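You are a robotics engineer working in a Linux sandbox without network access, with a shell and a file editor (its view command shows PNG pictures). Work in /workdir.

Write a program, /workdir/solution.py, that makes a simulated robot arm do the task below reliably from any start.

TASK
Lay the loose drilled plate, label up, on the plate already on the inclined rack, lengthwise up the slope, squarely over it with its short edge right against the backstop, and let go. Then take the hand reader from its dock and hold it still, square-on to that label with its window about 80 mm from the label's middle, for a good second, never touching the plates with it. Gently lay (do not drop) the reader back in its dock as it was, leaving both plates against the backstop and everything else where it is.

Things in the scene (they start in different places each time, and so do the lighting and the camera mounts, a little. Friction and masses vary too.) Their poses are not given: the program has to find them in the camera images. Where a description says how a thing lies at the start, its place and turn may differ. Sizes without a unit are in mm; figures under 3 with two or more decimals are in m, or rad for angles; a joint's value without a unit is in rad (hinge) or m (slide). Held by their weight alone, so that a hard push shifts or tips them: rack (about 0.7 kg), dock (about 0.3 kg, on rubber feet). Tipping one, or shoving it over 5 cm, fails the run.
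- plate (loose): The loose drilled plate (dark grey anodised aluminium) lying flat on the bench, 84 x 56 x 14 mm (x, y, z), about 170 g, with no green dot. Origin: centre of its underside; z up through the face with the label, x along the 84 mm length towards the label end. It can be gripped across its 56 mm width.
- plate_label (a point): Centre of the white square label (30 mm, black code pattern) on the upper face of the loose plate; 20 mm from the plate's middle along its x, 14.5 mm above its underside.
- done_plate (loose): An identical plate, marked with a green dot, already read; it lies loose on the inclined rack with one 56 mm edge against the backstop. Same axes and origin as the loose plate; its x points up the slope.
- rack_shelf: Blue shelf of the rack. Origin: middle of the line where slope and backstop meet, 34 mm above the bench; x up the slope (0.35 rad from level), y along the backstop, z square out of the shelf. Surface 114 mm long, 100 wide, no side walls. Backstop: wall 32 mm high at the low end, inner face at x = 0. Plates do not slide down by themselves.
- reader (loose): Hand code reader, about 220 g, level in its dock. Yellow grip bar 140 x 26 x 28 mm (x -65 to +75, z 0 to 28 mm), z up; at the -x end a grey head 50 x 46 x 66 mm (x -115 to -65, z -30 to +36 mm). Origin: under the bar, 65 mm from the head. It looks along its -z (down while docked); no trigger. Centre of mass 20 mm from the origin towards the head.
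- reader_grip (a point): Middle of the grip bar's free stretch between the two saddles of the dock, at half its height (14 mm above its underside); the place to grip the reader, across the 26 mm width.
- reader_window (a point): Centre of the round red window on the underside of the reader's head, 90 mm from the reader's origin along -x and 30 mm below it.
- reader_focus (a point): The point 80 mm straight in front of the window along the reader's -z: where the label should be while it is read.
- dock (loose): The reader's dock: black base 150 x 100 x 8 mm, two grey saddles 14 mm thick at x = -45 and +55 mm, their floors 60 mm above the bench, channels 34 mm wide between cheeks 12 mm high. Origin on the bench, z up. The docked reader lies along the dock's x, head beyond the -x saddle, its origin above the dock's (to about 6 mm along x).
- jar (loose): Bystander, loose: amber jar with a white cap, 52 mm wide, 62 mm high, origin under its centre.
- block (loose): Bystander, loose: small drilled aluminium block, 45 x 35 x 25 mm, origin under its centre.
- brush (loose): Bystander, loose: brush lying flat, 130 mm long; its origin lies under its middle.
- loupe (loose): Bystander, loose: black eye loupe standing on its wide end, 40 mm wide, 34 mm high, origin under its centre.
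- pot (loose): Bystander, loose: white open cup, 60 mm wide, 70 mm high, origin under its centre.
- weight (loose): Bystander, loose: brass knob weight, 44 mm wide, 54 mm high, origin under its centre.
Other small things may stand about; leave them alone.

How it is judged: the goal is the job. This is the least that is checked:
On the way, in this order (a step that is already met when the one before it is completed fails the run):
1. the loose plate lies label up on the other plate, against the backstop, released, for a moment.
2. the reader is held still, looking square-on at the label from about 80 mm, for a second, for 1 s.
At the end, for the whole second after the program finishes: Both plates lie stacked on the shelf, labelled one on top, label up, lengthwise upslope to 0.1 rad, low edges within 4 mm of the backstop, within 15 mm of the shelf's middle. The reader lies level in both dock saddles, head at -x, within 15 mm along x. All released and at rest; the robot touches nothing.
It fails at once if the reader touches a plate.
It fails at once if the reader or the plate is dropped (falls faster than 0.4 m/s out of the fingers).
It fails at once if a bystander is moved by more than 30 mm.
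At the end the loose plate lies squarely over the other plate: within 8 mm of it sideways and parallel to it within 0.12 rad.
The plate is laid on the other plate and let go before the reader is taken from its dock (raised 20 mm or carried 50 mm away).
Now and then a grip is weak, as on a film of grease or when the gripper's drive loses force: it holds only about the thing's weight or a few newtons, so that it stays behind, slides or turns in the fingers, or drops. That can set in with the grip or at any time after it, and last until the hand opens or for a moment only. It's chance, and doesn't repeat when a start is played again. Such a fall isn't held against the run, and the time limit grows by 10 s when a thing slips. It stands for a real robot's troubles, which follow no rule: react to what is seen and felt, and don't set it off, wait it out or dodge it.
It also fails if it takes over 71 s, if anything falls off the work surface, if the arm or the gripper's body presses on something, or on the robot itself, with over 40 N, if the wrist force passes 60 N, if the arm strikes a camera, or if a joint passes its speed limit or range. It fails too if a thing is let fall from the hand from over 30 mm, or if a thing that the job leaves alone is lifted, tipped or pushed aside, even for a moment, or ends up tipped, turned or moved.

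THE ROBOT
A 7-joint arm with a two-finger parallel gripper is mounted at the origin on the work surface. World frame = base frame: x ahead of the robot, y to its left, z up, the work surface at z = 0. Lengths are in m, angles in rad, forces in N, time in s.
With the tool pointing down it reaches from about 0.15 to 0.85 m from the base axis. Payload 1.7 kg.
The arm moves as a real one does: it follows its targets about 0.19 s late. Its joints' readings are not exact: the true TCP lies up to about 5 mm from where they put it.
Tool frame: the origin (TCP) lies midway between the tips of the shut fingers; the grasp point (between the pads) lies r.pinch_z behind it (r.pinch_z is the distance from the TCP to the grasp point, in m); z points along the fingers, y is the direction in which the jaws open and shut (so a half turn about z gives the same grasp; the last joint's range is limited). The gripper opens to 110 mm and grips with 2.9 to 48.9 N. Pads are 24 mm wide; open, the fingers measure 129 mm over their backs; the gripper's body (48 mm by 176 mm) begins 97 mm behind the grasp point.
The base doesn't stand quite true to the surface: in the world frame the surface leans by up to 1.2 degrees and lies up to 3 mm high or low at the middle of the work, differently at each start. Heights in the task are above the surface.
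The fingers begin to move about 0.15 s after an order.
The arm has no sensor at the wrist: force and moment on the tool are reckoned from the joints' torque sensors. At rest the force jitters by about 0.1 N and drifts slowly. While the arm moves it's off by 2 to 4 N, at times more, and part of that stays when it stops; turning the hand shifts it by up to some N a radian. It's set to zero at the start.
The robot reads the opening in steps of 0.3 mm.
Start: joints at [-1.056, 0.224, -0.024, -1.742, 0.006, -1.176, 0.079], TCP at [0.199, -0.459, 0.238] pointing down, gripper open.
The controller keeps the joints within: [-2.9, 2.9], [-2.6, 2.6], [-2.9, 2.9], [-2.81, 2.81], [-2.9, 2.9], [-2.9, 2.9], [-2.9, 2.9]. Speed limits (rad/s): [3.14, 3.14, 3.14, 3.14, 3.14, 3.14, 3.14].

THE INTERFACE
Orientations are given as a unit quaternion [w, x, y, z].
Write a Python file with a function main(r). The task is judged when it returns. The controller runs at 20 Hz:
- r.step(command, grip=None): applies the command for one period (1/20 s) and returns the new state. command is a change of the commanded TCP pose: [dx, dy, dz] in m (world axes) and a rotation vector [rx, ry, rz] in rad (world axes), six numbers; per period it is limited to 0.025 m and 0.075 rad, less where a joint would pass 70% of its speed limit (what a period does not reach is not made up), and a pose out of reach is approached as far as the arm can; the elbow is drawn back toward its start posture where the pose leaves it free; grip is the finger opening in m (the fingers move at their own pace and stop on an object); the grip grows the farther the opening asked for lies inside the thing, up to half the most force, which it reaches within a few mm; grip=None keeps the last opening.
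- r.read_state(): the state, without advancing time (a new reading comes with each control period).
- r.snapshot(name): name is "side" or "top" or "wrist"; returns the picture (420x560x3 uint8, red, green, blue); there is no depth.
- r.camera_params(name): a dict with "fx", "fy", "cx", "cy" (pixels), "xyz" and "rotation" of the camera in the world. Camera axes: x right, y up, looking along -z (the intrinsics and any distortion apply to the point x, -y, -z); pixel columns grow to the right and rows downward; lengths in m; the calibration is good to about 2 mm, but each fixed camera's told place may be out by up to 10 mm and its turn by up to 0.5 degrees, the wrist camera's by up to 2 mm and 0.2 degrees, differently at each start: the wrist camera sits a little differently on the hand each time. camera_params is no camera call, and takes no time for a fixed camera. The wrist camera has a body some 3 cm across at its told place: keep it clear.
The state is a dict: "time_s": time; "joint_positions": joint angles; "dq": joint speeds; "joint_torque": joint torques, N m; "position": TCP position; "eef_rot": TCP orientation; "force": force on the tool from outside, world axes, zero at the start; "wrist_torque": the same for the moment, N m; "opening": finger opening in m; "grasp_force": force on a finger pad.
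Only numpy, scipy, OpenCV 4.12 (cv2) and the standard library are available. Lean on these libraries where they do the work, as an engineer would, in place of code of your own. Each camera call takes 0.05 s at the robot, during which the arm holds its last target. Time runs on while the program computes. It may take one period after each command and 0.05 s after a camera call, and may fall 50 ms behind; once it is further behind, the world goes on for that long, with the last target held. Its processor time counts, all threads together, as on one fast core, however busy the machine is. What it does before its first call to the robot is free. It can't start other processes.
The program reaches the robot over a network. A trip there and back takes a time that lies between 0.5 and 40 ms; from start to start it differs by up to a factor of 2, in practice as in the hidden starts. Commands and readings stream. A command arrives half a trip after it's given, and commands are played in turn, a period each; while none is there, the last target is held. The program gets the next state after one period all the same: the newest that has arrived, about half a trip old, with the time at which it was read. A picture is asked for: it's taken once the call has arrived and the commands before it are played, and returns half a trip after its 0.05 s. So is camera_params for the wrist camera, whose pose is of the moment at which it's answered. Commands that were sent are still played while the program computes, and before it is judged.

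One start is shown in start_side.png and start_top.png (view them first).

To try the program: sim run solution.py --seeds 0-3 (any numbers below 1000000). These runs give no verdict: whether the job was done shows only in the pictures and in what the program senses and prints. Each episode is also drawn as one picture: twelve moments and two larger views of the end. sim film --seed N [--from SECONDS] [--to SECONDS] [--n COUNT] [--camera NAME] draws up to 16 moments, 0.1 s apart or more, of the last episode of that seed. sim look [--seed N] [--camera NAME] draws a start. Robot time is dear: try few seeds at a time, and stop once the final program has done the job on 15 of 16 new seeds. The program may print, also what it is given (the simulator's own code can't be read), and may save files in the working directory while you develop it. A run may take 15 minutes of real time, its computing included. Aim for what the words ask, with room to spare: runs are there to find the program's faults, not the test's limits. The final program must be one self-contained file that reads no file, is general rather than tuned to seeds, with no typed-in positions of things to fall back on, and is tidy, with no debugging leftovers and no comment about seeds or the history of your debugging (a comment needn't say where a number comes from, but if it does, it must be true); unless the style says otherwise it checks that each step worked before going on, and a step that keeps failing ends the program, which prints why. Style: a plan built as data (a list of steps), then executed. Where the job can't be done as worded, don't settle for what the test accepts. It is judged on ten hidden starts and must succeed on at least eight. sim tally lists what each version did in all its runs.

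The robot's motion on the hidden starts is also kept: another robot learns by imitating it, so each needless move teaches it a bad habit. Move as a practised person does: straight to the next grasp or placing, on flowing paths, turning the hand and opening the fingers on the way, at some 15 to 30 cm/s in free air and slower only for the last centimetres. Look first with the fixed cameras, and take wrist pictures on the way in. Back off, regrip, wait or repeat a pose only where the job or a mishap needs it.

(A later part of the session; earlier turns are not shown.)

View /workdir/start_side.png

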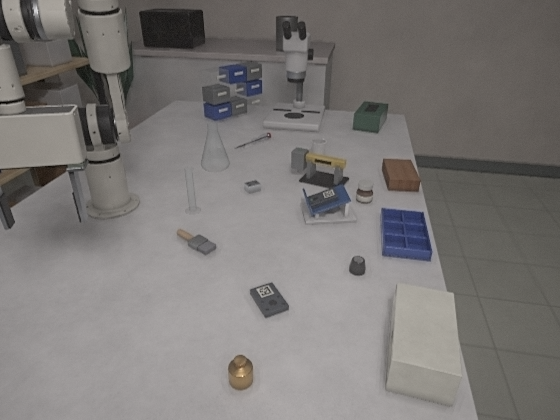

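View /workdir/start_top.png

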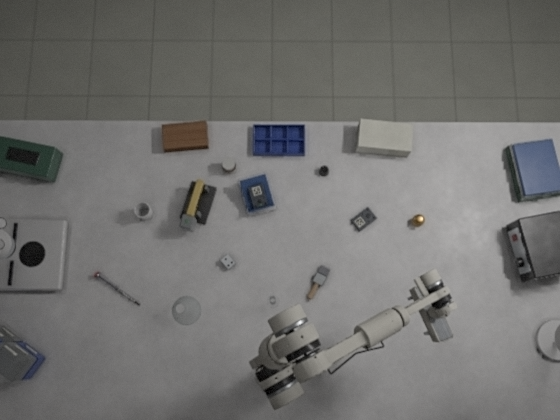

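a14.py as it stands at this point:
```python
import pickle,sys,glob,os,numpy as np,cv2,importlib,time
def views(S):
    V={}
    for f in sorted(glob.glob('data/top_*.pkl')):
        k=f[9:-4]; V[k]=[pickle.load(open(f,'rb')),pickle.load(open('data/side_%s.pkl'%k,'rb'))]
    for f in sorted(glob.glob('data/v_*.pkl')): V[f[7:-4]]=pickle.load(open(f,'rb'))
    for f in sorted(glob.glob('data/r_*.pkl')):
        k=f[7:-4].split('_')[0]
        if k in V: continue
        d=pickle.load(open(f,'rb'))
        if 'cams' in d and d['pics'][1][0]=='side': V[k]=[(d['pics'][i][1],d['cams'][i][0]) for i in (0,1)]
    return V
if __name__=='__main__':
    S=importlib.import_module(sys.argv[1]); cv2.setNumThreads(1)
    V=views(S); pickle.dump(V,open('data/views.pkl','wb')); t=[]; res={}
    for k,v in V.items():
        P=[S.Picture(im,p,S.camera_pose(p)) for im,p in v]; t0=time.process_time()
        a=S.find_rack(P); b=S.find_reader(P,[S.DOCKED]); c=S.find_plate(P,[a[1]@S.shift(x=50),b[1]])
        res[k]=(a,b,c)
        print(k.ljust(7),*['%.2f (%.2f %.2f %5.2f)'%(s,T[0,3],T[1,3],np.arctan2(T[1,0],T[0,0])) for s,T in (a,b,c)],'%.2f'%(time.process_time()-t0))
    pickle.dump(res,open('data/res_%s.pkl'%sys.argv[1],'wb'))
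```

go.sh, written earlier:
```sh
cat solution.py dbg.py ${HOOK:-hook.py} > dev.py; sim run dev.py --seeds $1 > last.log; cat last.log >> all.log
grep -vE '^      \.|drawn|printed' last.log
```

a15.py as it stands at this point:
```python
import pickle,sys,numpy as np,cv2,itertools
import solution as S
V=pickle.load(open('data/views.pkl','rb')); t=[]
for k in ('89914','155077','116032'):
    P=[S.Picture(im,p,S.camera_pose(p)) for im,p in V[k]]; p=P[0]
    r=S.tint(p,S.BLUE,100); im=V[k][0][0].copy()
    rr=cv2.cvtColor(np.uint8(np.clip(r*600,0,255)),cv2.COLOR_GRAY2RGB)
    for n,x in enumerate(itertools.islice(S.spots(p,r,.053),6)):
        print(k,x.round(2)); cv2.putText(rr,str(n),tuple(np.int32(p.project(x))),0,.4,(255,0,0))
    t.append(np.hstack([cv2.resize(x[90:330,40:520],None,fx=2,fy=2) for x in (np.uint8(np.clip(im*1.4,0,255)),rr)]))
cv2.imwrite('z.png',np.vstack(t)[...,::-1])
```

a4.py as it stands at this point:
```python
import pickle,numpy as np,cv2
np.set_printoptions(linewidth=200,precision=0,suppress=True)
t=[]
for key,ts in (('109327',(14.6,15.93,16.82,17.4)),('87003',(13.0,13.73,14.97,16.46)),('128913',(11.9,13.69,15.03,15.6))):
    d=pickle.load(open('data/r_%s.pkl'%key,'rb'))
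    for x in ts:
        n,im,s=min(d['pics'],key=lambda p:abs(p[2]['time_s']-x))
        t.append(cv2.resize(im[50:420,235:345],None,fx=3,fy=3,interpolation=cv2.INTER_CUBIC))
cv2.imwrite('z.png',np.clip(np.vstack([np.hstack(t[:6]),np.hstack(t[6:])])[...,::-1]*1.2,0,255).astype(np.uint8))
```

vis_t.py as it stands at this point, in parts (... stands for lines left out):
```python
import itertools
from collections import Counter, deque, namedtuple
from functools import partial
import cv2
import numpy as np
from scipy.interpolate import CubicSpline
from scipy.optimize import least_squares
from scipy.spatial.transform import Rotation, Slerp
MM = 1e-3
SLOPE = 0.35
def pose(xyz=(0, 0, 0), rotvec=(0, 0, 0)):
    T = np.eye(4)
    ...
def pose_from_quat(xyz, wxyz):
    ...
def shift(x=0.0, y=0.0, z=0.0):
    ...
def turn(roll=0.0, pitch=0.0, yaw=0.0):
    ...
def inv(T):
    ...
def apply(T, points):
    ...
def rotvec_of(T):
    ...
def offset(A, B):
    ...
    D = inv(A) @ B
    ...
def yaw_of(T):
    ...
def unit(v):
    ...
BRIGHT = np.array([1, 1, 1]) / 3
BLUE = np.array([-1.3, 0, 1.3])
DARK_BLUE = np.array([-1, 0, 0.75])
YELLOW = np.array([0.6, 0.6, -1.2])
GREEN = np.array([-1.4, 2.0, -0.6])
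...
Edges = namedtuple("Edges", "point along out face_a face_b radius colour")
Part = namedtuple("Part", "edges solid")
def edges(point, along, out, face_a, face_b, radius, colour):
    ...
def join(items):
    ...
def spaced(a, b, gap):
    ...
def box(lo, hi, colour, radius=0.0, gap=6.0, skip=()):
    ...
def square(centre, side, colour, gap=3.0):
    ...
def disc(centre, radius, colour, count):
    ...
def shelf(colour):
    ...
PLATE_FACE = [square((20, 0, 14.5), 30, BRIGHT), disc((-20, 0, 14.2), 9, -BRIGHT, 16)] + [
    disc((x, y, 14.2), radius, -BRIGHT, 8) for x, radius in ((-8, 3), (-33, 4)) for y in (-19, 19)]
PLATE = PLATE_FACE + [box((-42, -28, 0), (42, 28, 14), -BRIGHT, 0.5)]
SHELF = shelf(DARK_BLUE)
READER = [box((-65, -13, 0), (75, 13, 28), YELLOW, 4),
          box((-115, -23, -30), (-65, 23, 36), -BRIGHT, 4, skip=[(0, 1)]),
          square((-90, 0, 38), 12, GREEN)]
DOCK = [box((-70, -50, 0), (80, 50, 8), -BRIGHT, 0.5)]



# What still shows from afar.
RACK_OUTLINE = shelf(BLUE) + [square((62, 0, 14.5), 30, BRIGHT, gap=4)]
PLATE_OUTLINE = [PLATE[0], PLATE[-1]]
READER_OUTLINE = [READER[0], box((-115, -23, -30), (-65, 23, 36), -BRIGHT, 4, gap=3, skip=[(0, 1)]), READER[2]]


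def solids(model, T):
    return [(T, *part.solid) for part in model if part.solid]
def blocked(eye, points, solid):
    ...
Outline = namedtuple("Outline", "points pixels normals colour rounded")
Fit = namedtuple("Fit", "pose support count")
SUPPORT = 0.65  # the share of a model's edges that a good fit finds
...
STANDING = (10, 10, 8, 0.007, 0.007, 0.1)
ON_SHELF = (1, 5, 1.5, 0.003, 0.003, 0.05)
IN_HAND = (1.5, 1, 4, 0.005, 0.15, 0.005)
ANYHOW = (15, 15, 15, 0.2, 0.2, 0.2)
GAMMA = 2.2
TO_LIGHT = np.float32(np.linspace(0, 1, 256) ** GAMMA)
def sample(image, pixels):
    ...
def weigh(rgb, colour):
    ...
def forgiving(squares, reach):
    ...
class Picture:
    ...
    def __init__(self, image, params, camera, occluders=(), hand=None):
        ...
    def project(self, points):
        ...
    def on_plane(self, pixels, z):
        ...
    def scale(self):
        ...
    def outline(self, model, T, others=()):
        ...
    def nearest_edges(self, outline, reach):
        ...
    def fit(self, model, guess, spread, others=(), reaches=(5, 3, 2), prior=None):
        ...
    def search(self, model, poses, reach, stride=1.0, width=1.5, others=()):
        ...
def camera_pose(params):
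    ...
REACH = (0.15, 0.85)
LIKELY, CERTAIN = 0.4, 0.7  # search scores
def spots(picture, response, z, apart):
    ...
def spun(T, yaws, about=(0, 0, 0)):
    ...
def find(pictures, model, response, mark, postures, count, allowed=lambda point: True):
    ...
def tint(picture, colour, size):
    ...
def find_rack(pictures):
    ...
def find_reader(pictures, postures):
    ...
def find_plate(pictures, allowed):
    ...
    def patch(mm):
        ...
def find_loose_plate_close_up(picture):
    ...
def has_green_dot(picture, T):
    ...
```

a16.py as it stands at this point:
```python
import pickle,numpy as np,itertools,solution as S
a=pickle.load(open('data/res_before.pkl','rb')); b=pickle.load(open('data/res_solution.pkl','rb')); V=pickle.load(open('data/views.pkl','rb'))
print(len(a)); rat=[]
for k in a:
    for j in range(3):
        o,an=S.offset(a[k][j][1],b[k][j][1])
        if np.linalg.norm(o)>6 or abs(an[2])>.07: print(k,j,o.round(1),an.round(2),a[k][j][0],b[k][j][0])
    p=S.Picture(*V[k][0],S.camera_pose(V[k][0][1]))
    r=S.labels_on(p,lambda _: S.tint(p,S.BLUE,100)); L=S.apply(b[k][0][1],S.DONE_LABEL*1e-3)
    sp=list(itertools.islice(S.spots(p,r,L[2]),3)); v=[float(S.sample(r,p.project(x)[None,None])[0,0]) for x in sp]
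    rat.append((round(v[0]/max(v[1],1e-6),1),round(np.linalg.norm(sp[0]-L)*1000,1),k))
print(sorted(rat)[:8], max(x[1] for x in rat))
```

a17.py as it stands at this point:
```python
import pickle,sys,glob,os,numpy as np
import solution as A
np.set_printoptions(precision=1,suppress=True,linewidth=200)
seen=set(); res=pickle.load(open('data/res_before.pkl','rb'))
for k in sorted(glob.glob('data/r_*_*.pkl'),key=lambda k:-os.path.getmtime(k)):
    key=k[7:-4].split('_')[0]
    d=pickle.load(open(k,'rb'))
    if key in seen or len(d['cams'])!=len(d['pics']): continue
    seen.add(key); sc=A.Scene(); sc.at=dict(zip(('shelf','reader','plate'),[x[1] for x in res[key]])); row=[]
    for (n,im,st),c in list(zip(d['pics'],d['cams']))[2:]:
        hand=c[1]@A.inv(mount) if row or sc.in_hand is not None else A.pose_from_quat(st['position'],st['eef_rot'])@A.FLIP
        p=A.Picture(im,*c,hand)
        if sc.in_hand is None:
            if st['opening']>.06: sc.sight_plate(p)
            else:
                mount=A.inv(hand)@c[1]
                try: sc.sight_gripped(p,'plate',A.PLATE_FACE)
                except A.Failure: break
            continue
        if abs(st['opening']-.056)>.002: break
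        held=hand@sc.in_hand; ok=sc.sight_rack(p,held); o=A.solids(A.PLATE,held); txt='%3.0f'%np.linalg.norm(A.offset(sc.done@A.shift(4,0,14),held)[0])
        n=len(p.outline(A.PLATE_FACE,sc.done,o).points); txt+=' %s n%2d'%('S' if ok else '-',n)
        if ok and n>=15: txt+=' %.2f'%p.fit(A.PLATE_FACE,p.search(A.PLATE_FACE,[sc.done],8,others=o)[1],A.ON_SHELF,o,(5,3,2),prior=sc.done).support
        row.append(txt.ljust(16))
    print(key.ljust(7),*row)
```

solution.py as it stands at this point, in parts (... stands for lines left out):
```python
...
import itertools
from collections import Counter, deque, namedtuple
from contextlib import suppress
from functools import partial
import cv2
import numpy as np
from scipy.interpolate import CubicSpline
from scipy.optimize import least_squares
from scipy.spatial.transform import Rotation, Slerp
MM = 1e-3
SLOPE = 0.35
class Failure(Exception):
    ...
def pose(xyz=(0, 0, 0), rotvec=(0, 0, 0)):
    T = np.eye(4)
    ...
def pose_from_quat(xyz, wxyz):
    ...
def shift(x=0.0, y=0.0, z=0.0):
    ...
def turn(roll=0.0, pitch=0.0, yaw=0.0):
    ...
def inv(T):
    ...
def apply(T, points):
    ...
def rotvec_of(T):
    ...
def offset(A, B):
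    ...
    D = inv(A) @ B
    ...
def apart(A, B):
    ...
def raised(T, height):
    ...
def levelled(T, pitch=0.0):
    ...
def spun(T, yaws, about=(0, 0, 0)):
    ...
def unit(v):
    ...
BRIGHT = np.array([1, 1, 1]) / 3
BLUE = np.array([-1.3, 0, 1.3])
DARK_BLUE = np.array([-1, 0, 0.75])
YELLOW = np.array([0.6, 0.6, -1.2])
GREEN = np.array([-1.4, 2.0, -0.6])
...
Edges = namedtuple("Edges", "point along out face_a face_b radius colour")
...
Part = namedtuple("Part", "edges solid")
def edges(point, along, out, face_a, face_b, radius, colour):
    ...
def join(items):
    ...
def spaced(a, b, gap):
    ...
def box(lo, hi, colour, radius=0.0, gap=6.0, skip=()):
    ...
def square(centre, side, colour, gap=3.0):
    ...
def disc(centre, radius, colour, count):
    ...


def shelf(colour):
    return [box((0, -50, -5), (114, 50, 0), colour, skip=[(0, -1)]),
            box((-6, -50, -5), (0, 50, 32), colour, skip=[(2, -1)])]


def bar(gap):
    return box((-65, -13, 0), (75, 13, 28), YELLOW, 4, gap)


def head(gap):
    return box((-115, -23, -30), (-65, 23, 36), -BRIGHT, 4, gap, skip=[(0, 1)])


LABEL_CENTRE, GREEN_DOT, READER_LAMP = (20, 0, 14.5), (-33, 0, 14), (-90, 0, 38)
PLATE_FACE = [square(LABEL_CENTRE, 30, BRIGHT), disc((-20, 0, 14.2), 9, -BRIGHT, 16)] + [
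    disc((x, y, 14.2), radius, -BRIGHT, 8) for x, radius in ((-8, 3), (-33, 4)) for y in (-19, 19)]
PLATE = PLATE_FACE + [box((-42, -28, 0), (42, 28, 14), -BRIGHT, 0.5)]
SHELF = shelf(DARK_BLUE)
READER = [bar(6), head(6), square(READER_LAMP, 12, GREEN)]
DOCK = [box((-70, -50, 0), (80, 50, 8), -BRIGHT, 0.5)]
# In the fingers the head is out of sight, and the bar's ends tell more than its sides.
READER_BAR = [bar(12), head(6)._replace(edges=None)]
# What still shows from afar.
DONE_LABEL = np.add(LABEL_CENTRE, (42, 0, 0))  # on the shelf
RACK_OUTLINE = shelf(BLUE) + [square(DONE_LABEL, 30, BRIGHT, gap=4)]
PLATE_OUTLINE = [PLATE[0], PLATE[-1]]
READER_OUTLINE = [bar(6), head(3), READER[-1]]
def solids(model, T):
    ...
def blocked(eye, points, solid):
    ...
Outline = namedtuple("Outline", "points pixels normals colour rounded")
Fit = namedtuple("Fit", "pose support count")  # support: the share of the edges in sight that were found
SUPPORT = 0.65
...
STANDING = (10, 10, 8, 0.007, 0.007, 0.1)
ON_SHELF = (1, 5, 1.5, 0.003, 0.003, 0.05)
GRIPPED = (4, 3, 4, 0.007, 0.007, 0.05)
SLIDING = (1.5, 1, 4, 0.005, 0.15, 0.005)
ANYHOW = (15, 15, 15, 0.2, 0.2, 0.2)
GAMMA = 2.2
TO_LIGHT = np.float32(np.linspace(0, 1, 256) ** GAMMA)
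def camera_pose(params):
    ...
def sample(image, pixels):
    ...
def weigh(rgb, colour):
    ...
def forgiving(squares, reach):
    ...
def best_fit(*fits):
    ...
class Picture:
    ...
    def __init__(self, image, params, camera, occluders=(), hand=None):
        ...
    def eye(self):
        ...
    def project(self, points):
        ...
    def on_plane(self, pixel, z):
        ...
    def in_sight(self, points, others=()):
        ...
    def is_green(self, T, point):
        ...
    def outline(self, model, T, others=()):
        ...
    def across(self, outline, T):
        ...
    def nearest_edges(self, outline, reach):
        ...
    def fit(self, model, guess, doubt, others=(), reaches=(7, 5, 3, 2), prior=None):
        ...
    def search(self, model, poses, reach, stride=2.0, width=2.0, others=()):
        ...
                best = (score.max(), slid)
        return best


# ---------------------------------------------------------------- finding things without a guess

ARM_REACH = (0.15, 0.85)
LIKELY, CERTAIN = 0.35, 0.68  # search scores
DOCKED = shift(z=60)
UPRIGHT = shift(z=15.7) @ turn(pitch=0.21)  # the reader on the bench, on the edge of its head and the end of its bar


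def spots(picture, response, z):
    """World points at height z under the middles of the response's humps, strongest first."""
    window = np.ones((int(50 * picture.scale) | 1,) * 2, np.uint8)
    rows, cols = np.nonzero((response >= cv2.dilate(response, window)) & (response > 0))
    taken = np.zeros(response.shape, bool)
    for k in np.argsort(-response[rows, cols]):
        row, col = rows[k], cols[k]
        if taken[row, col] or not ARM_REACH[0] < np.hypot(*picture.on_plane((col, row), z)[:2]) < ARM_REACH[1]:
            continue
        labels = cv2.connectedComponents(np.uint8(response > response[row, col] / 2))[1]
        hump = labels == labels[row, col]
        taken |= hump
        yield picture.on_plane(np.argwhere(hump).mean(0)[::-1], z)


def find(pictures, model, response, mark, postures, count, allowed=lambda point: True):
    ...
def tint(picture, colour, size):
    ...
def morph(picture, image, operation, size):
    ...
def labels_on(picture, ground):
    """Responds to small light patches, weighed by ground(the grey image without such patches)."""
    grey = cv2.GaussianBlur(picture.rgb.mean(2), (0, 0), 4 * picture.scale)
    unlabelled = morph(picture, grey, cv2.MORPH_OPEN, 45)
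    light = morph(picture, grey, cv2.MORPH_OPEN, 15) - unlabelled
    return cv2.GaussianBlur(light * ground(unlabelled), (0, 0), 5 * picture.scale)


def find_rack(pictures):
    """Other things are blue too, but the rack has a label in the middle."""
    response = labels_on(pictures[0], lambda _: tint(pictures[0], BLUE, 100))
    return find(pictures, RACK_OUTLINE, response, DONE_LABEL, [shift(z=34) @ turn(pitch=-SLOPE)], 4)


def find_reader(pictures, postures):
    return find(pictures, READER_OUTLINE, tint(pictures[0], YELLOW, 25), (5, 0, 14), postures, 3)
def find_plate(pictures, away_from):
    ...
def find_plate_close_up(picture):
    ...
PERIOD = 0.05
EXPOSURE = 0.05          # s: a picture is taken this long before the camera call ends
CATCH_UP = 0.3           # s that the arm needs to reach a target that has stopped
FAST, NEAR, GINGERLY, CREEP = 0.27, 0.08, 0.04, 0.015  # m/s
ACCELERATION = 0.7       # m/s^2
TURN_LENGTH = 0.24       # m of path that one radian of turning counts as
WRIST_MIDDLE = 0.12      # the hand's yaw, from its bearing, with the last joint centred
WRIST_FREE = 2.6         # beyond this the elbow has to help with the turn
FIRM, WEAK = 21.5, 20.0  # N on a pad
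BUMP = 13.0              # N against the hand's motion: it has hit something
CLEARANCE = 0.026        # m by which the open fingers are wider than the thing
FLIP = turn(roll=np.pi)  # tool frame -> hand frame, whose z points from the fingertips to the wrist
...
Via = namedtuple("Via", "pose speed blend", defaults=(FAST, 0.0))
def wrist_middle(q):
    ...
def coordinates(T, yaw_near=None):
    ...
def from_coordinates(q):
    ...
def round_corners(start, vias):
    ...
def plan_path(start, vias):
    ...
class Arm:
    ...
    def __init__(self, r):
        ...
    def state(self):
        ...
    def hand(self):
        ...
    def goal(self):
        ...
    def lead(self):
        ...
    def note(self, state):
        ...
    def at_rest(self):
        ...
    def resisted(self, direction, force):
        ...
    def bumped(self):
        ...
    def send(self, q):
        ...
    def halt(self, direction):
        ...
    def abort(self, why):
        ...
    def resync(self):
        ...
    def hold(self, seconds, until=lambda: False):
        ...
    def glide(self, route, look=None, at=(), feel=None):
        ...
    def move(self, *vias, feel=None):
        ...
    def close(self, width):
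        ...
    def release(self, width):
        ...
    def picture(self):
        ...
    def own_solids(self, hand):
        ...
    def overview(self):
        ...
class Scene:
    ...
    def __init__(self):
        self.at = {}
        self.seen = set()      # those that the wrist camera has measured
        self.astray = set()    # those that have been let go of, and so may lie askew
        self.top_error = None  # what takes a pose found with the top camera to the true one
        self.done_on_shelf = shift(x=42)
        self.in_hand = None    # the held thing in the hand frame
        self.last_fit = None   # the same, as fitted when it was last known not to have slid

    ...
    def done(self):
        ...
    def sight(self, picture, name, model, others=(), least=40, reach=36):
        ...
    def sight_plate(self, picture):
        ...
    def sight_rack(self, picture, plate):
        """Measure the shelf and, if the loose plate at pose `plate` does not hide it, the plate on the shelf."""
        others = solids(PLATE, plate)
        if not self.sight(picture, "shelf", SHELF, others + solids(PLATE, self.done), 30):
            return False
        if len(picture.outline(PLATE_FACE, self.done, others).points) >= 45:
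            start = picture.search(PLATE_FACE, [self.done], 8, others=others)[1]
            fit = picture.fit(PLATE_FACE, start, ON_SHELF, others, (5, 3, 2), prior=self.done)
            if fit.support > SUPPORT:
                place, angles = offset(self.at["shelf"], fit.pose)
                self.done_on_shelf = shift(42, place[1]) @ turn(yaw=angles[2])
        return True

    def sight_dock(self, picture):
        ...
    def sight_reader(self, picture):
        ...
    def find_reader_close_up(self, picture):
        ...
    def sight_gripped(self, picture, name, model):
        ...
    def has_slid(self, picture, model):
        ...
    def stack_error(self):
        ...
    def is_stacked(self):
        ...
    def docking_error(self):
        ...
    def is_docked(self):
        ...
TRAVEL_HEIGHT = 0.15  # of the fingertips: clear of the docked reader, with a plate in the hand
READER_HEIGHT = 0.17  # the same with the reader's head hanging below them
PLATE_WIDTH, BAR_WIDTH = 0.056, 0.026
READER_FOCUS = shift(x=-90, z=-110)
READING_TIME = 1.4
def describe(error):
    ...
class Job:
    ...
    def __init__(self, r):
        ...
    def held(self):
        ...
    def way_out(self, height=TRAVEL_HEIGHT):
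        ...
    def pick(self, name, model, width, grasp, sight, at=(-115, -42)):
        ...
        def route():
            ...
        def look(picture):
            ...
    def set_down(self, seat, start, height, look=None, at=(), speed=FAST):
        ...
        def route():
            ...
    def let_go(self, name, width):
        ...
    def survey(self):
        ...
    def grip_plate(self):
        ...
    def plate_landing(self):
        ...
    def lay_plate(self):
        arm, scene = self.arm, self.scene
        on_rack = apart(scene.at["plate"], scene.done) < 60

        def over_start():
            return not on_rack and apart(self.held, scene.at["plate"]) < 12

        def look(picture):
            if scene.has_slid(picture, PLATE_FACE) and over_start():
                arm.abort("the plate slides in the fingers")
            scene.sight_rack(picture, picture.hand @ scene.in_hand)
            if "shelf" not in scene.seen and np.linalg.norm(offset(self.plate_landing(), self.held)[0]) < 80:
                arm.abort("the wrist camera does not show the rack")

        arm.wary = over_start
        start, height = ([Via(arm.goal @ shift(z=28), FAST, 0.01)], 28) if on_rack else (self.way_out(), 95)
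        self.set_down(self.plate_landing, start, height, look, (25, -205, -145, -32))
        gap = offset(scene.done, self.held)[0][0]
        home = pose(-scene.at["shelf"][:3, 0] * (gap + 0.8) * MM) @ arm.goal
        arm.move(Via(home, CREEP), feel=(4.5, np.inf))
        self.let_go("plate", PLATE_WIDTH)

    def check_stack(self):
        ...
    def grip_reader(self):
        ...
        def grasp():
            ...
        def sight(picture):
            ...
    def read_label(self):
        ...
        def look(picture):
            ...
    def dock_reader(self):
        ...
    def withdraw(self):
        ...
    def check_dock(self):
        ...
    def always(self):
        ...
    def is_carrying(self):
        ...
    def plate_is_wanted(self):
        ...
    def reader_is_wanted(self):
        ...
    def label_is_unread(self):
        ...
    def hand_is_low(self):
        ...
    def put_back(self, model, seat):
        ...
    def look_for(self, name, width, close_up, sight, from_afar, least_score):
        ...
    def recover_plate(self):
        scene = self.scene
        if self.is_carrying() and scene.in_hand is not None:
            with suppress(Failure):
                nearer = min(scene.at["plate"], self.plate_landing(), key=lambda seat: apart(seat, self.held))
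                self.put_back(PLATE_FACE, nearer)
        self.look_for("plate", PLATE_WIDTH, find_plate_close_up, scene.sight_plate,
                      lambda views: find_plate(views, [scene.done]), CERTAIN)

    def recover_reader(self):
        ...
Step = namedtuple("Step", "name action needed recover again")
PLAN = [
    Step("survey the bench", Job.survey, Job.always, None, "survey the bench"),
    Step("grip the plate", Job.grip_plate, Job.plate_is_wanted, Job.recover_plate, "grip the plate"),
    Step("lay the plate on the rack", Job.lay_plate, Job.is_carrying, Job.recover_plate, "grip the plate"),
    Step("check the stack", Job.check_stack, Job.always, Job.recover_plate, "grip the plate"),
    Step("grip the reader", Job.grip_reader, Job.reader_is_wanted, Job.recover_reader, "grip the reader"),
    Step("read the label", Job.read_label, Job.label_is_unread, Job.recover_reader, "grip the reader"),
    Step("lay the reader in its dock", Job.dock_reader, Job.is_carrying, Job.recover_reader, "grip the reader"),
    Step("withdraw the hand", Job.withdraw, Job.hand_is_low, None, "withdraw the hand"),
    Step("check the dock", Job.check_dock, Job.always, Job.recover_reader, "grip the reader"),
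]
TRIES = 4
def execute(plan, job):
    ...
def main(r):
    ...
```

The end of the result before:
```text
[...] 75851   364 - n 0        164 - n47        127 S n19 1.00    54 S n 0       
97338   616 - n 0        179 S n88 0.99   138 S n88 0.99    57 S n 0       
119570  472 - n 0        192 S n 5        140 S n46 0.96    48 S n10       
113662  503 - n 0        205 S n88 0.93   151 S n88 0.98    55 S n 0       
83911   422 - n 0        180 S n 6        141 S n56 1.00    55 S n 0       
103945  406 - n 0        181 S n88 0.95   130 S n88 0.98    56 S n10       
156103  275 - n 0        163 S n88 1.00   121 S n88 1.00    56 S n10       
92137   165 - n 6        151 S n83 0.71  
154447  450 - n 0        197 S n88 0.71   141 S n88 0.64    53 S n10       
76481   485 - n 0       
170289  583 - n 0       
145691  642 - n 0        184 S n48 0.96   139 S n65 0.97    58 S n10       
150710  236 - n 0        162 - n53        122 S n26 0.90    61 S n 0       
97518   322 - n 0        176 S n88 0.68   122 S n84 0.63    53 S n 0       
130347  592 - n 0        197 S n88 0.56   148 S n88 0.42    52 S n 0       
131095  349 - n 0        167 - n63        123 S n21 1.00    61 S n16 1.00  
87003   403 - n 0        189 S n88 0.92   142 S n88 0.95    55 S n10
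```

```bash
cd /workdir && cat > a15.py <<'E'
import pickle,sys,numpy as np,cv2,itertools
import solution as S
V=pickle.load(open('data/views.pkl','rb')); t=[]
for k in ('130347','109327'):
    P=[S.Picture(im,p,S.camera_pose(p)) for im,p in V[k]]; p=P[0]
    r=S.labels_on(p,lambda _: S.tint(p,S.BLUE,100)); im=V[k][0][0].copy()
    rr=cv2.cvtColor(np.uint8(np.clip(r*150,0,255)),cv2.COLOR_GRAY2RGB)
    for n,x in enumerate(itertools.islice(S.spots(p,r,.053),6)):
        cv2.putText(rr,str(n),tuple(np.int32(p.project(x))+4),0,.4,(255,0,0))
    t.append(np.hstack([cv2.resize(x[90:330,40:520],None,fx=2,fy=2) for x in (im,rr)]))
w=[]
for f,i in (('130347_392',6),('97518_448',7),('154447_549',8),('75851_445',7)):
    d=pickle.load(open('data/r_%s.pkl'%f,'rb')); w.append(cv2.resize(d['pics'][i][1],(480,360)))
cv2.imwrite('z.png',np.vstack(t+[np.hstack(w)])[...,::-1])
E
python3 a15.py
```

View /workdir/z.png

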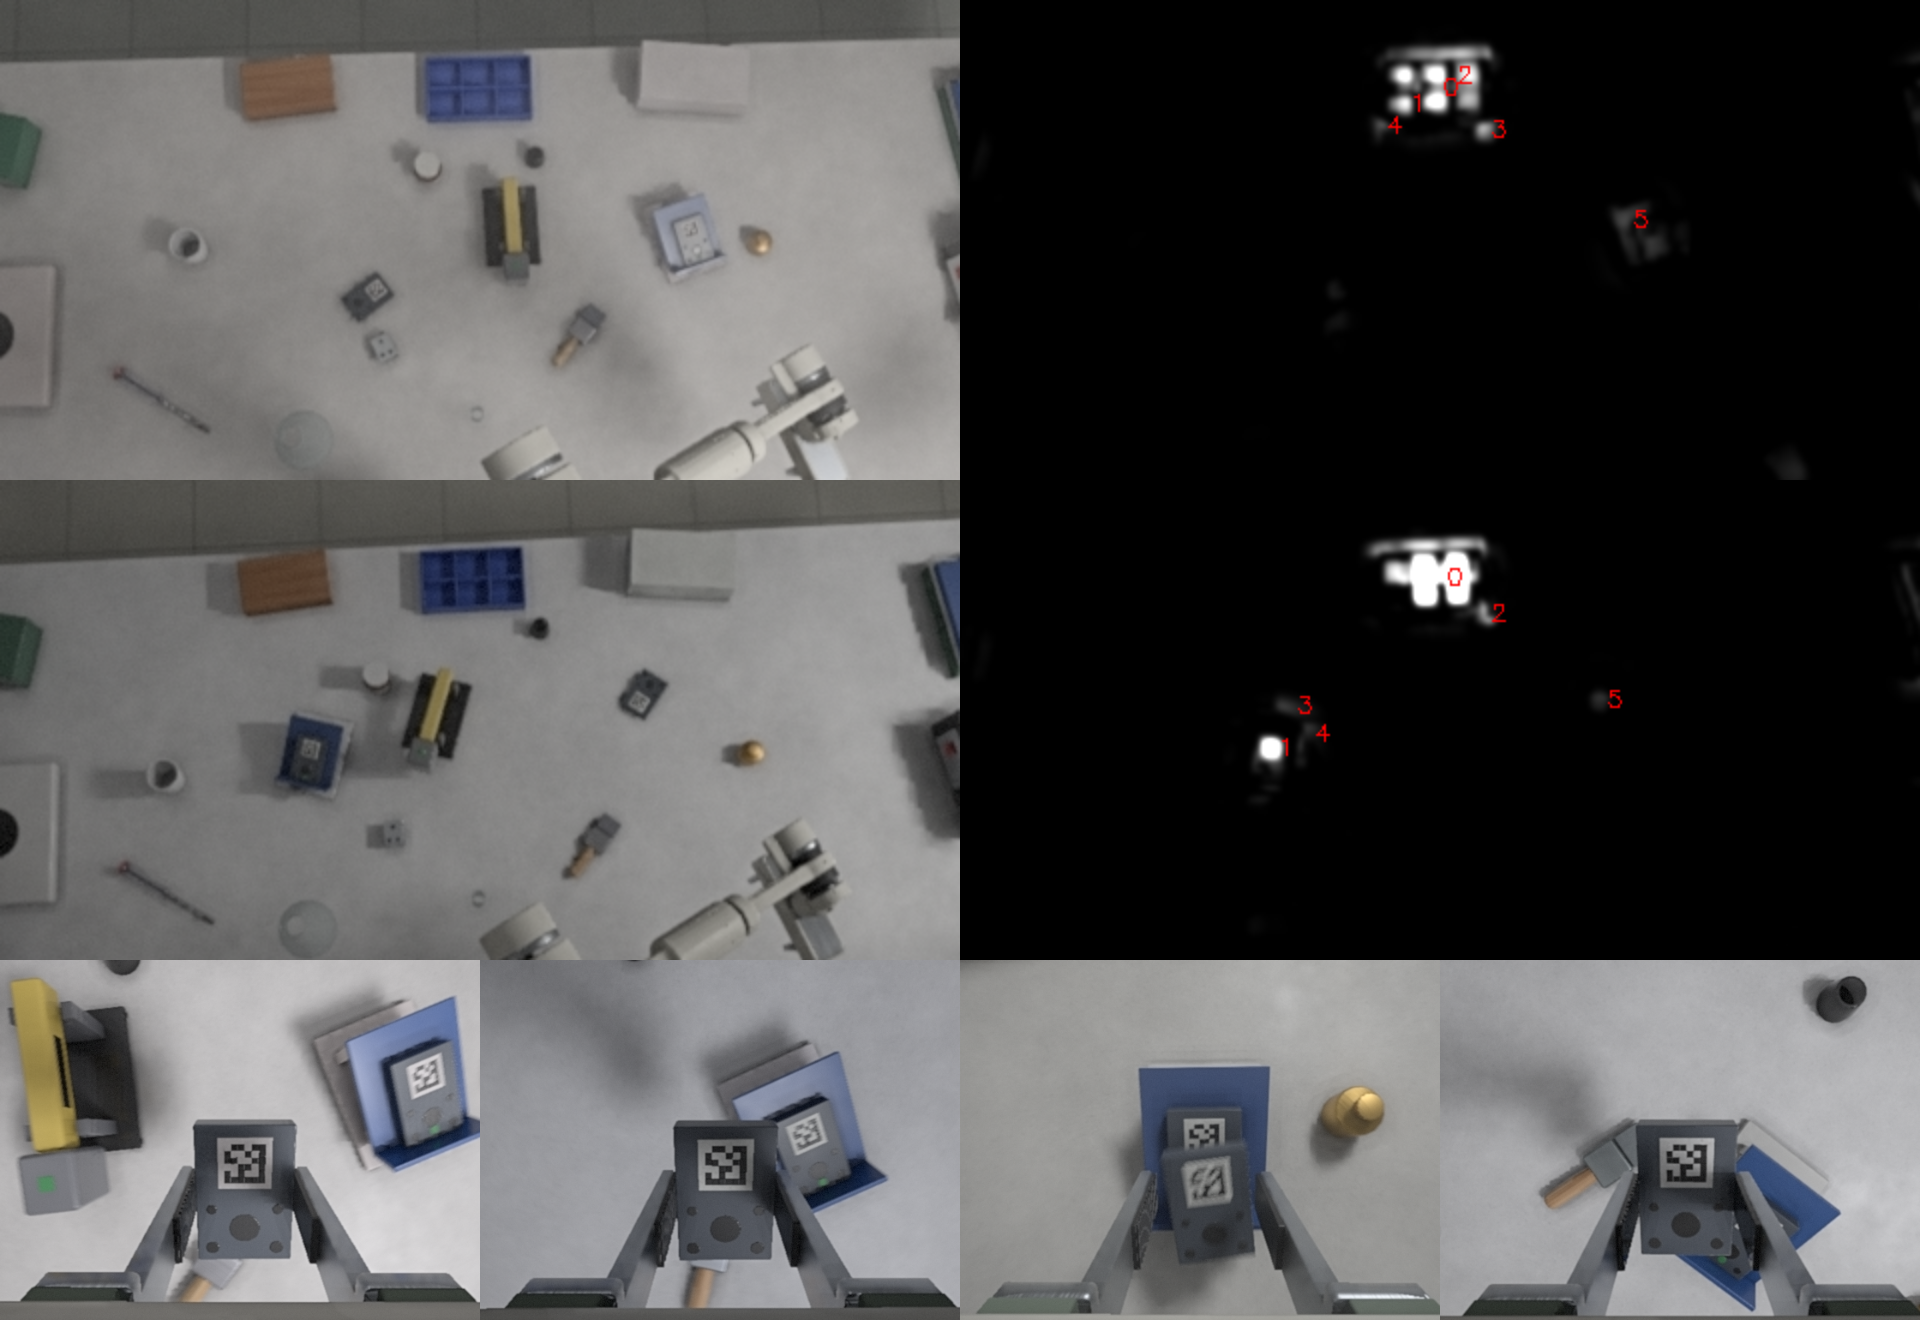

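```bash
cd /workdir && cp before.py solution.py && python3 - <<'E'
s=open('solution.py').read()
def rep(a,b):
    global s
    assert s.count(a)==1,(a,s.count(a)); s=s.replace(a,b)
rep('''def bar(gap):''','''def plate_on_blue(x):
    """A plate with its middle at x, grey against the shelf; its low end is lost against the backstop."""
    return [box((x - 42, -28, 0), (x + 42, 28, 14), -BLUE, 0.5, 4, skip=[(0, -1)]),
            square(np.add(LABEL_CENTRE, (x, 0, 0)), 30, BRIGHT)]


def bar(gap):''')
rep('''SHELF = shelf(DARK_BLUE)
''','''DONE_PLATE = plate_on_blue(0) + [disc(GREEN_DOT, 4, GREEN, 8)]
SHELF = shelf(DARK_BLUE)
''')
rep('''shelf(BLUE) + [square((62, 0, 14.5), 30, BRIGHT, gap=4)]''','''shelf(BLUE) + plate_on_blue(42)''')
rep('''        labels = cv2.connectedComponents(np.uint8(response > response[row, col] / 2))[1]
''','''        # A hump ends at half its height, or where it runs into a neighbour.
        near = cv2.circle(np.zeros(response.shape, np.uint8), (int(col), int(row)), int(70 * picture.scale), 1, -1)
        labels = cv2.connectedComponents(near & (response > response[row, col] / 2))[1]
''')
rep('''def find_rack(pictures):
''','''def find_rack(pictures):
    """Other things are blue too, but the model asks for a plate in the middle."""
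''')
open('solution.py','w').write(s)
E
python3 a14.py solution | sort -k2 | head -4
cat > a16.py <<'E'
import pickle,numpy as np,itertools,solution as S
a=pickle.load(open('data/res_before.pkl','rb')); b=pickle.load(open('data/res_solution.pkl','rb')); V=pickle.load(open('data/views.pkl','rb'))
print(len(a)); rat=[]
for k in a:
    for j in range(3):
        o,an=S.offset(a[k][j][1],b[k][j][1])
        if np.linalg.norm(o)>7 or abs(an[2])>.07: print(k,j,o.round(1),an.round(2),a[k][j][0],b[k][j][0])
    P=[S.Picture(im,p,S.camera_pose(p)) for im,p in V[k]]; S.ARM_REACH=(.15,1.0)
    r=S.tint(P[0],S.BLUE,100); st=S.shift(z=34)@S.turn(pitch=-S.SLOPE); c=S.apply(b[k][0][1],np.array([.055,0,0]))
    f=S.find(P,S.RACK_OUTLINE,r,(55,0,0),[st],5,lambda p:np.linalg.norm(p-c)>.08)
    S.ARM_REACH=(.15,.85); sp=[np.linalg.norm(x-c)*1000 for x in itertools.islice(S.spots(P[0],r,c[2]),6)]
    rat.append((round(float(b[k][0][0]),2),round(float(f[0]),2),int(np.argmin(sp)),round(min(sp)),k))
print(sorted(rat)[:6]); print(sorted(rat,key=lambda x:-x[1])[:6]); print(max(x[2] for x in rat),sorted(x[3] for x in rat)[-5:])
E
python3 a16.py
sed -i 's/n=len(p.outline(A.PLATE_FACE,sc.done,o).points)/n=len(p.outline(A.DONE_PLATE,sc.done,o).points)/' a17.py
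python3 - <<'E'
s=open('/workdir/a17.py').read()
i=s.index("        if ok and n>=15"); j=s.index("        row.append")
s=s[:i]+'''        if ok and n>=15:
            g=sc.at['shelf']@A.shift(42); f=p.fit(A.DONE_PLATE,p.search(A.DONE_PLATE,[g],8,others=o)[1],A.ON_SHELF,o,(5,3,2),prior=g)
            e=A.offset(sc.at['shelf'],f.pose); txt+=' %.2f y%4.1f/%4.1f %5.2f'%(f.support,e[0][1],sc.done_on_shelf[1,3]*1000,e[1][2])
'''+s[j:].replace("txt.ljust(16)","txt.ljust(34 if row else 10)")
open('/workdir/a17.py','w').write(s)
E
python3 a17.py
```

```text
93686   0.46 (0.45 0.31 -0.05) 0.54 (0.54 0.08  0.10) 0.89 (0.61 -0.21 -0.47) 0.27
97518   0.52 (0.43 -0.29  0.26) 0.58 (0.51 0.38  0.21) 0.92 (0.54 0.03 -1.26) 0.25
92137   0.53 (0.42 0.27 -0.31) 0.69 (0.52 -0.41 -0.26) 0.85 (0.41 0.12  0.79) 0.22
78860   0.55 (0.55 0.36 -0.31) 0.67 (0.48 -0.21 -0.16) 0.88 (0.50 0.01  0.47) 0.25
69
89914 0 [256.4  21.  -93.6] [1.04 0.   2.85] 0.35693204 0.5998826
[(0.41, 0.26, 1, 14, '155077'), (0.42, 0.16, 0, 15, '153740'), (0.42, 0.2, 0, 10, '116032'), (0.43, 0.25, 0, 10, '109603'), (0.44, 0.23, 1, 12, '122007'), (0.45, 0.22, 0, 7, '135177')]
[(0.68, 0.31, 0, 9, '143370'), (0.61, 0.31, 0, 9, '92447'), (0.71, 0.3, 1, 7, '75851'), (0.7, 0.3, 0, 10, '76481'), (0.57, 0.29, 0, 11, '131095'), (0.58, 0.29, 0, 7, '133369')]
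1 [16, 16, 16, 16, 17]
78860   358 - n 0 
147927  214 - n 0  153 S n108 0.75 y 3.8/ 3.7 -0.01   109 S n76 0.87 y 3.7/ 3.7  0.00   
125894  305 - n 0  186 S n108 0.81 y-0.6/-0.1 -0.00   143 S n103 0.72 y-1.6/-1.1 -0.00    57 S n14                         
125299  308 - n 0  191 S n103 0.49 y-4.8/-3.8 -0.02   152 S n108 0.51 y-4.0/-2.9  0.00    54 S n25 0.81 y-1.5/-2.9  0.01   
100982  204 - n 0  156 S n101 0.73 y 3.4/ 3.4 -0.00   114 S n85 0.78 y 3.2/ 3.0 -0.01     52 S n14                         
101993  234 - n 0  172 - n25                          125 S n83 0.78 y 4.6/ 4.9 -0.00     56 S n26 0.92 y 3.7/ 4.9  0.00   
75851   364 - n 0  164 - n58                          127 S n30 0.77 y 0.3/ 0.0  0.00     54 S n15 0.93 y 1.1/ 0.0 -0.00   
97338   616 - n 0  179 S n108 0.71 y 5.7/ 5.6  0.00   138 S n101 0.53 y 4.3/ 4.2 -0.01    57 S n15 0.80 y 4.2/ 4.2  0.00   
119570  472 - n 0  192 S n23 0.57 y 6.0/ 0.0  0.01    140 S n81 0.62 y 3.9/ 4.3 -0.02     48 S n25 0.73 y 3.0/ 4.3 -0.00   
113662  503 - n 0  205 S n108 0.81 y 5.3/ 6.5 -0.01   151 S n101 0.66 y 3.0/ 3.7 -0.01    55 S n15 0.93 y 4.8/ 3.7 -0.02   
83911   422 - n 0  180 S n21 0.68 y-0.6/ 0.0 -0.03    141 S n84 0.70 y-0.9/-1.1  0.01     55 S n14                         
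103945  406 - n 0  181 S n108 0.74 y 0.8/ 0.5 -0.01   130 S n96 0.66 y-0.6/-0.4 -0.01     56 S n27 0.63 y 0.9/-0.4 -0.04   
156103  275 - n 0  163 S n108 0.61 y-0.9/-0.5  0.01   121 S n95 0.60 y-0.6/-0.3 -0.00     56 S n25 0.77 y 0.4/-0.3 -0.00   
92137   165 - n11  151 S n81 0.63 y-2.6/-2.7  0.00   
154447  450 - n 0  197 S n91 0.56 y 0.9/ 0.9 -0.03    141 S n105 0.50 y 3.0/ 0.9  0.04    53 S n25 0.69 y 1.4/ 0.9  0.00   
76481   485 - n 0 
170289  583 - n 0 
145691  642 - n 0  184 S n83 0.72 y 6.5/ 6.6 -0.02    139 S n88 0.73 y 4.6/ 4.5 -0.02     58 S n27 0.52 y 2.5/ 4.5 -0.01   
150710  236 - n 0  162 - n54                          122 S n41 0.74 y 3.0/ 0.0 -0.01     61 S n15 0.87 y 4.6/ 0.0 -0.02   
97518   322 - n 0  176 S n108 0.55 y 3.8/ 3.2 -0.00   122 S n92 0.82 y 2.7/ 3.2 -0.00     53 S n15 0.00 y 2.8/ 3.2 -0.00   
130347  592 - n 0  197 S n108 0.58 y-0.9/ 0.0 -0.01   148 S n108 0.61 y-2.7/ 0.0 -0.00    52 S n15 0.67 y-3.2/ 0.0 -0.02   
131095  349 - n 0  167 - n39                          123 S n51 0.84 y-1.9/ 0.0 -0.00     61 S n36 0.78 y-1.2/ 0.0 -0.00   
87003   403 - n 0  189 S n108 0.87 y 3.1/ 2.9 -0.00   142 S n101 0.72 y 2.7/ 2.3 -0.02    55 S n25 0.95 y 2.5/ 2.3  0.01
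```

```bash
cd /workdir && python3 - <<'E'
s=open('/workdir/a17.py').read()
i=s.index("        n=len(p.outline"); j=s.index("        row.append")
s=s[:i]+'''        txt+=' S' if ok else ' -'
        for M in (A.PLATE_FACE,[A.PLATE_FACE[0],A.DONE_PLATE[-1]]):
          if ok:
            g=sc.at['shelf']@A.shift(42); f=p.fit(M,p.search(M,[g],8,others=o)[1],A.ON_SHELF,o,(5,3,2),prior=g)
            e=A.offset(sc.at['shelf'],f.pose)
            if f.count>=15: txt+=' n%2d %.2f y%4.1f %5.2f'%(f.count,f.support,e[0][1],e[1][2])
'''+s[j:].replace("txt.ljust(34 if row else 10)","txt.ljust(48 if row else 6)")
open('/workdir/a18.py','w').write(s)
E
python3 a18.py
```

```text
78860   358 - 
147927  214 -  153 S n88 0.98 y 3.7 -0.01 n48 1.00 y 3.5  0.01  109 S n66 0.98 y 3.7 -0.01 n42 1.00 y 3.5  0.01 
125894  305 -  186 S n88 0.92 y-0.1 -0.00 n48 1.00 y-0.6  0.01  143 S n88 0.95 y-1.1 -0.01 n48 1.00 y-1.4  0.00   57 S                                           
125299  308 -  191 S n80 0.94 y-3.8 -0.01 n48 0.88 y-4.0 -0.01  152 S n88 0.97 y-2.9 -0.01 n48 0.96 y-3.1 -0.00   54 S                                           
100982  204 -  156 S n88 0.99 y 3.4 -0.00 n48 1.00 y 3.2  0.00  114 S n82 0.96 y 3.0 -0.00 n45 1.00 y 2.7  0.00   52 S                                           
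101993  234 -  172 -                                            125 S n44 1.00 y 4.9 -0.01 n40 1.00 y 4.8 -0.00   56 S                                           
75851   364 -  164 -                                            127 S n20 1.00 y 0.4 -0.00                        54 S                                           
97338   616 -  179 S n88 0.99 y 5.6  0.00 n48 0.98 y 5.4  0.01  138 S n88 0.99 y 4.2 -0.00 n48 1.00 y 4.0  0.00   57 S                                           
119570  472 -  192 S                                            140 S n47 0.96 y 4.3 -0.01 n39 1.00 y 4.1  0.00   48 S                                           
113662  503 -  205 S n88 0.93 y 6.5 -0.01 n48 0.98 y 5.6  0.00  151 S n88 0.98 y 3.7 -0.00 n48 1.00 y 3.3  0.00   55 S                                           
83911   422 -  180 S                                            141 S n53 1.00 y-1.1 -0.00 n40 1.00 y-1.1  0.00   55 S                                           
103945  406 -  181 S n88 0.95 y 0.5 -0.01 n48 1.00 y 0.1  0.00  130 S n88 0.98 y-0.4 -0.01 n48 1.00 y-0.8  0.00   56 S                                           
156103  275 -  163 S n88 1.00 y-0.5 -0.00 n48 1.00 y-0.6 -0.00  121 S n88 1.00 y-0.3 -0.01 n48 1.00 y-0.4  0.00   56 S                                           
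92137   165 -  151 S n82 0.70 y-2.7 -0.00 n42 0.90 y-2.3 -0.01 
154447  450 -  197 S n86 0.67 y 0.9 -0.01 n46 0.83 y 0.3 -0.02  141 S n88 0.65 y-0.5 -0.02 n48 0.81 y-1.5 -0.03   53 S                                           
76481   485 - 
170289  583 - 
145691  642 -  184 S n46 0.96 y 6.6 -0.02 n40 1.00 y 6.2 -0.01  139 S n65 0.97 y 4.5 -0.00 n40 1.00 y 4.4 -0.00   58 S                                           
150710  236 -  162 -                                            122 S n30 0.90 y 2.6 -0.01                        61 S                                           
97518   322 -  176 S n88 0.68 y 3.2  0.00 n48 0.98 y 3.2  0.00  122 S n84 0.63 y 2.6  0.00 n48 0.98 y 2.6  0.00   53 S                                           
130347  592 -  197 S n88 0.56 y-2.3 -0.00 n48 0.79 y-2.1  0.01  148 S n88 0.42 y-3.2 -0.02 n48 0.79 y-4.0  0.00   52 S                                           
131095  349 -  167 -                                            123 S n20 1.00 y-1.5  0.00 n20 1.00 y-1.8  0.01   61 S n16 1.00 y-1.4 -0.00 n16 1.00 y-1.4 -0.00 
87003   403 -  189 S n88 0.92 y 2.9 -0.01 n48 1.00 y 2.5  0.01  142 S n88 0.95 y 2.3 -0.01 n48 1.00 y 2.1  0.00   55 S
```

```bash
cd /workdir && python3 - <<'E'
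s=open('solution.py').read()
def rep(a,b):
    global s
    assert s.count(a)==1,(a,s.count(a)); s=s.replace(a,b)
rep('''def plate_on_blue(x):
    """A plate with its middle at x, grey against the shelf; its low end is lost against the backstop."""
    return [box((x - 42, -28, 0), (x + 42, 28, 14), -BLUE, 0.5, 4, skip=[(0, -1)]),
            square(np.add(LABEL_CENTRE, (x, 0, 0)), 30, BRIGHT)]


''','')
rep('''DONE_PLATE = plate_on_blue(0) + [disc(GREEN_DOT, 4, GREEN, 8)]
''','''DONE_MARKS = [PLATE_FACE[0], disc(GREEN_DOT, 4, GREEN, 8)]  # these still show when glare washes out the holes
''')
rep('''shelf(BLUE) + plate_on_blue(42)''','''shelf(BLUE) + [box((0, -28, 0), (84, 28, 14), -BLUE, 0.5, 4, skip=[(0, -1)]),
                              square((62, 0, 14.5), 30, BRIGHT)]''')
rep("LIKELY, CERTAIN = 0.35, 0.68","LIKELY, CERTAIN = 0.3, 0.68")
rep('''        if len(picture.outline(PLATE_FACE, self.done, others).points) >= 45:
            start = picture.search(PLATE_FACE, [self.done], 8, others=others)[1]
            fit = picture.fit(PLATE_FACE, start, ON_SHELF, others, (5, 3, 2), prior=self.done)
            if fit.support > SUPPORT:
                place, angles = offset(self.at["shelf"], fit.pose)
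                self.done_on_shelf = shift(42, place[1]) @ turn(yaw=angles[2])
        return True
''','''        for model in (PLATE_FACE, DONE_MARKS):
            start = picture.search(model, [self.done], 8, others=others)[1]
            fit = picture.fit(model, start, ON_SHELF, others, (5, 3, 2), prior=self.done)
            if fit.support > SUPPORT and fit.count >= (35 if "done" in self.seen else 15):
                place, angles = offset(self.at["shelf"], fit.pose)
                self.done_on_shelf = shift(42, place[1]) @ turn(yaw=angles[2])
                self.seen.add("done")
                break
        return True
''')
rep('''            if "shelf" not in scene.seen and np.linalg.norm(offset(self.plate_landing(), self.held)[0]) < 80:
                arm.abort("the wrist camera does not show the rack")
''','''            if "done" not in scene.seen and np.linalg.norm(offset(self.plate_landing(), self.held)[0]) < 70:
                arm.abort("the wrist camera does not show the rack with the other plate on it")
''')
rep("(25, -205, -145, -32)","(25, -170, -85, -32)")
rep('''                nearer = min(scene.at["plate"], self.plate_landing(), key=lambda seat: apart(seat, self.held))
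                self.put_back(PLATE_FACE, nearer)
''','''                seats = [scene.at["plate"]] + ([self.plate_landing()] if "done" in scene.seen else [])
                self.put_back(PLATE_FACE, min(seats, key=lambda seat: apart(seat, self.held)))
''')
rep("# those that the wrist camera has measured",'# those that the wrist camera has measured, and "done" likewise')
open('solution.py','w').write(s)
E
python3 a14.py solution >/dev/null; cat > a19.py <<'E'
import pickle,numpy as np,itertools,solution as S
b=pickle.load(open('data/res_solution.pkl','rb')); V=pickle.load(open('data/views.pkl','rb')); R=[];Q=[]
for k in b:
    P=[S.Picture(im,p,S.camera_pose(p)) for im,p in V[k]]
    c=b[k][1][1][:3,3]; r=S.tint(P[0],S.YELLOW,25)
    f=S.find(P,S.READER_OUTLINE,r,(5,0,14),[S.DOCKED],3,lambda p:np.linalg.norm(p-c)>.09)
    flip=S.spun(b[k][1][1],np.pi+np.linspace(-.15,.15,7),(5,0,14)); s,T=P[0].search(S.READER_OUTLINE,flip,10*P[0].scale,2*P[0].scale,1.2)
    fl=(s+P[1].search(S.READER_OUTLINE,[T],15,1.5,1.5)[0])/2
    sp=[np.linalg.norm(x-c)*1000 for x in itertools.islice(S.spots(P[0],r,.074),6)]
    R.append((round(float(b[k][1][0]),2),round(float(f[0]),2),round(float(fl),2),int(np.argmin(sp)),k))
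    f=S.find_plate(P,[b[k][0][1]@S.shift(x=50),b[k][1][1],b[k][2][1]]); Q.append((round(float(b[k][2][0]),2),round(float(f[0]),2),k))
print('reader',sorted(R,key=lambda x:x[0]-max(x[1:3]))[:6],max(x[3] for x in R)); print('plate',sorted(Q,key=lambda x:x[0]-x[1])[:6])
print('rack',min(b[k][0][0] for k in b))
E
python3 a19.py; bash go.sh 206,110,101
```

```text
reader [(0.46, 0.21, 0.38, 1, '125299'), (0.53, 0.26, 0.38, 1, '115785'), (0.5, 0.22, 0.34, 0, '89914'), (0.52, 0.25, 0.36, 1, '143370'), (0.59, 0.23, 0.42, 1, '131095'), (0.56, 0.27, 0.39, 1, '148333')] 2
plate [(0.84, 0.46, '83911'), (0.85, 0.47, '77903'), (0.85, 0.45, '97338'), (0.87, 0.46, '129695'), (0.86, 0.45, '89914'), (0.89, 0.48, '93525')]
rack 0.40519834
seed 206: ran (22.54 s, 0.33 s of it while the program computed)
  peaks (forces smoothed over 0.04 s; joint_speed as a share of its limit): {'wrist_N': 11.78, 'joint_speed': 0.43}
    gripped 4.57 [-0.315  0.    -4.249] [-0.003  0.002 -0.003]
    touch 8.36 [ 0.906 -0.376 -0.19 ] [-0.    -0.002 -0.   ]
    The plate is stacked, to within -0.5 mm along, -1.0 mm sideways, -0.1 mm up, 0.01 rad.
    gripped 12.55 [18.797  0.     8.992] [0.001 0.002 0.002]
    The reader was held on the label, to within -0.3 mm along, 0.3 mm sideways, 0.2 mm up, 0.00 rad.
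    touch 19.57 [ 0.258 -0.339  0.043] [-0.    -0.001  0.   ]
    The reader is docked, off the dock's middle by 1.3 mm along, -0.7 mm sideways, 0.0 mm up, 0.00 rad.
    The job is done.
    rec 89914_366
seed 110: ran (26.33 s, 0.28 s of it while the program computed)
  peaks (forces smoothed over 0.04 s; joint_speed as a share of its limit): {'wrist_N': 9.32, 'joint_speed': 0.27}
    gripped 5.43 [ 3.000e-03  0.000e+00 -5.435e+00] [-0.005 -0.044  0.002]
    touch 9.9 [ 0.451 -0.419 -2.227] [ 0.    -0.002 -0.   ]
    The plate is stacked, to within -0.4 mm along, -0.2 mm sideways, 0.1 mm up, 0.01 rad.
    gripped 14.97 [18.821  0.     4.445] [ 0.001 -0.     0.001]
    The reader was held on the label, to within 0.3 mm along, 0.9 mm sideways, 0.6 mm up, 0.00 rad.
    touch 23.43 [ 0.26  -0.292  0.022] [-0.    -0.002  0.   ]
    The reader is docked, off the dock's middle by 2.1 mm along, -0.6 mm sideways, 0.0 mm up, 0.00 rad.
    The job is done.
    rec 75851_446
seed 101: ran (25.41 s, 0.52 s of it while the program computed)
  peaks (forces smoothed over 0.04 s; joint_speed as a share of its limit): {'wrist_N': 12.25, 'joint_speed': 0.37}
    gripped 5.06 [ 0.816  0.    -3.526] [-0.002 -0.    -0.003]
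    At 5.2 s I could not lay the plate on the rack: the grip has gone weak.
    FOUND 6.22 plate [ 0.681  0.182 -0.002  0.986 -0.006 -0.002]
    gripped 7.0 [ 0.231 -0.    -3.94 ] [-0.002 -0.001  0.   ]
    touch 10.88 [ 0.496 -0.469 -0.093] [-0.    -0.001 -0.   ]
    The plate is stacked, to within -0.5 mm along, -0.6 mm sideways, -0.1 mm up, 0.01 rad.
    gripped 14.77 [18.131  0.     9.395] [0.001 0.002 0.003]
    At 14.9 s I could not read the label: the grip has gone weak.
    FOUND 15.88 reader [ 0.666 -0.07   0.059 -0.078 -0.009 -0.   ]
    gripped 16.63 [18.832 -0.     8.02 ] [0.001 0.001 0.001]
    The reader was held on the label, to within 0.3 mm along, 0.2 mm sideways, 0.6 mm up, 0.00 rad.
    touch 22.57 [ 0.352 -0.285  0.065] [-0.    -0.001  0.   ]
    The reader is docked, off the dock's middle by -0.8 mm along, -0.5 mm sideways, -0.0 mm up, 0.00 rad.
    The job is done.
    LOWFORCE 14 [(5.16, 8.0, 55.9), (5.21, 6.9, 55.9), (5.26, 6.8, 55.9), (5.31, 6.8, 55.9)] [(15.02, 5.0, 26.1), (15.07, 5.0, 26.1), (15.12, 5.0, 26.1)]
    rec 76481_412
3 run
```

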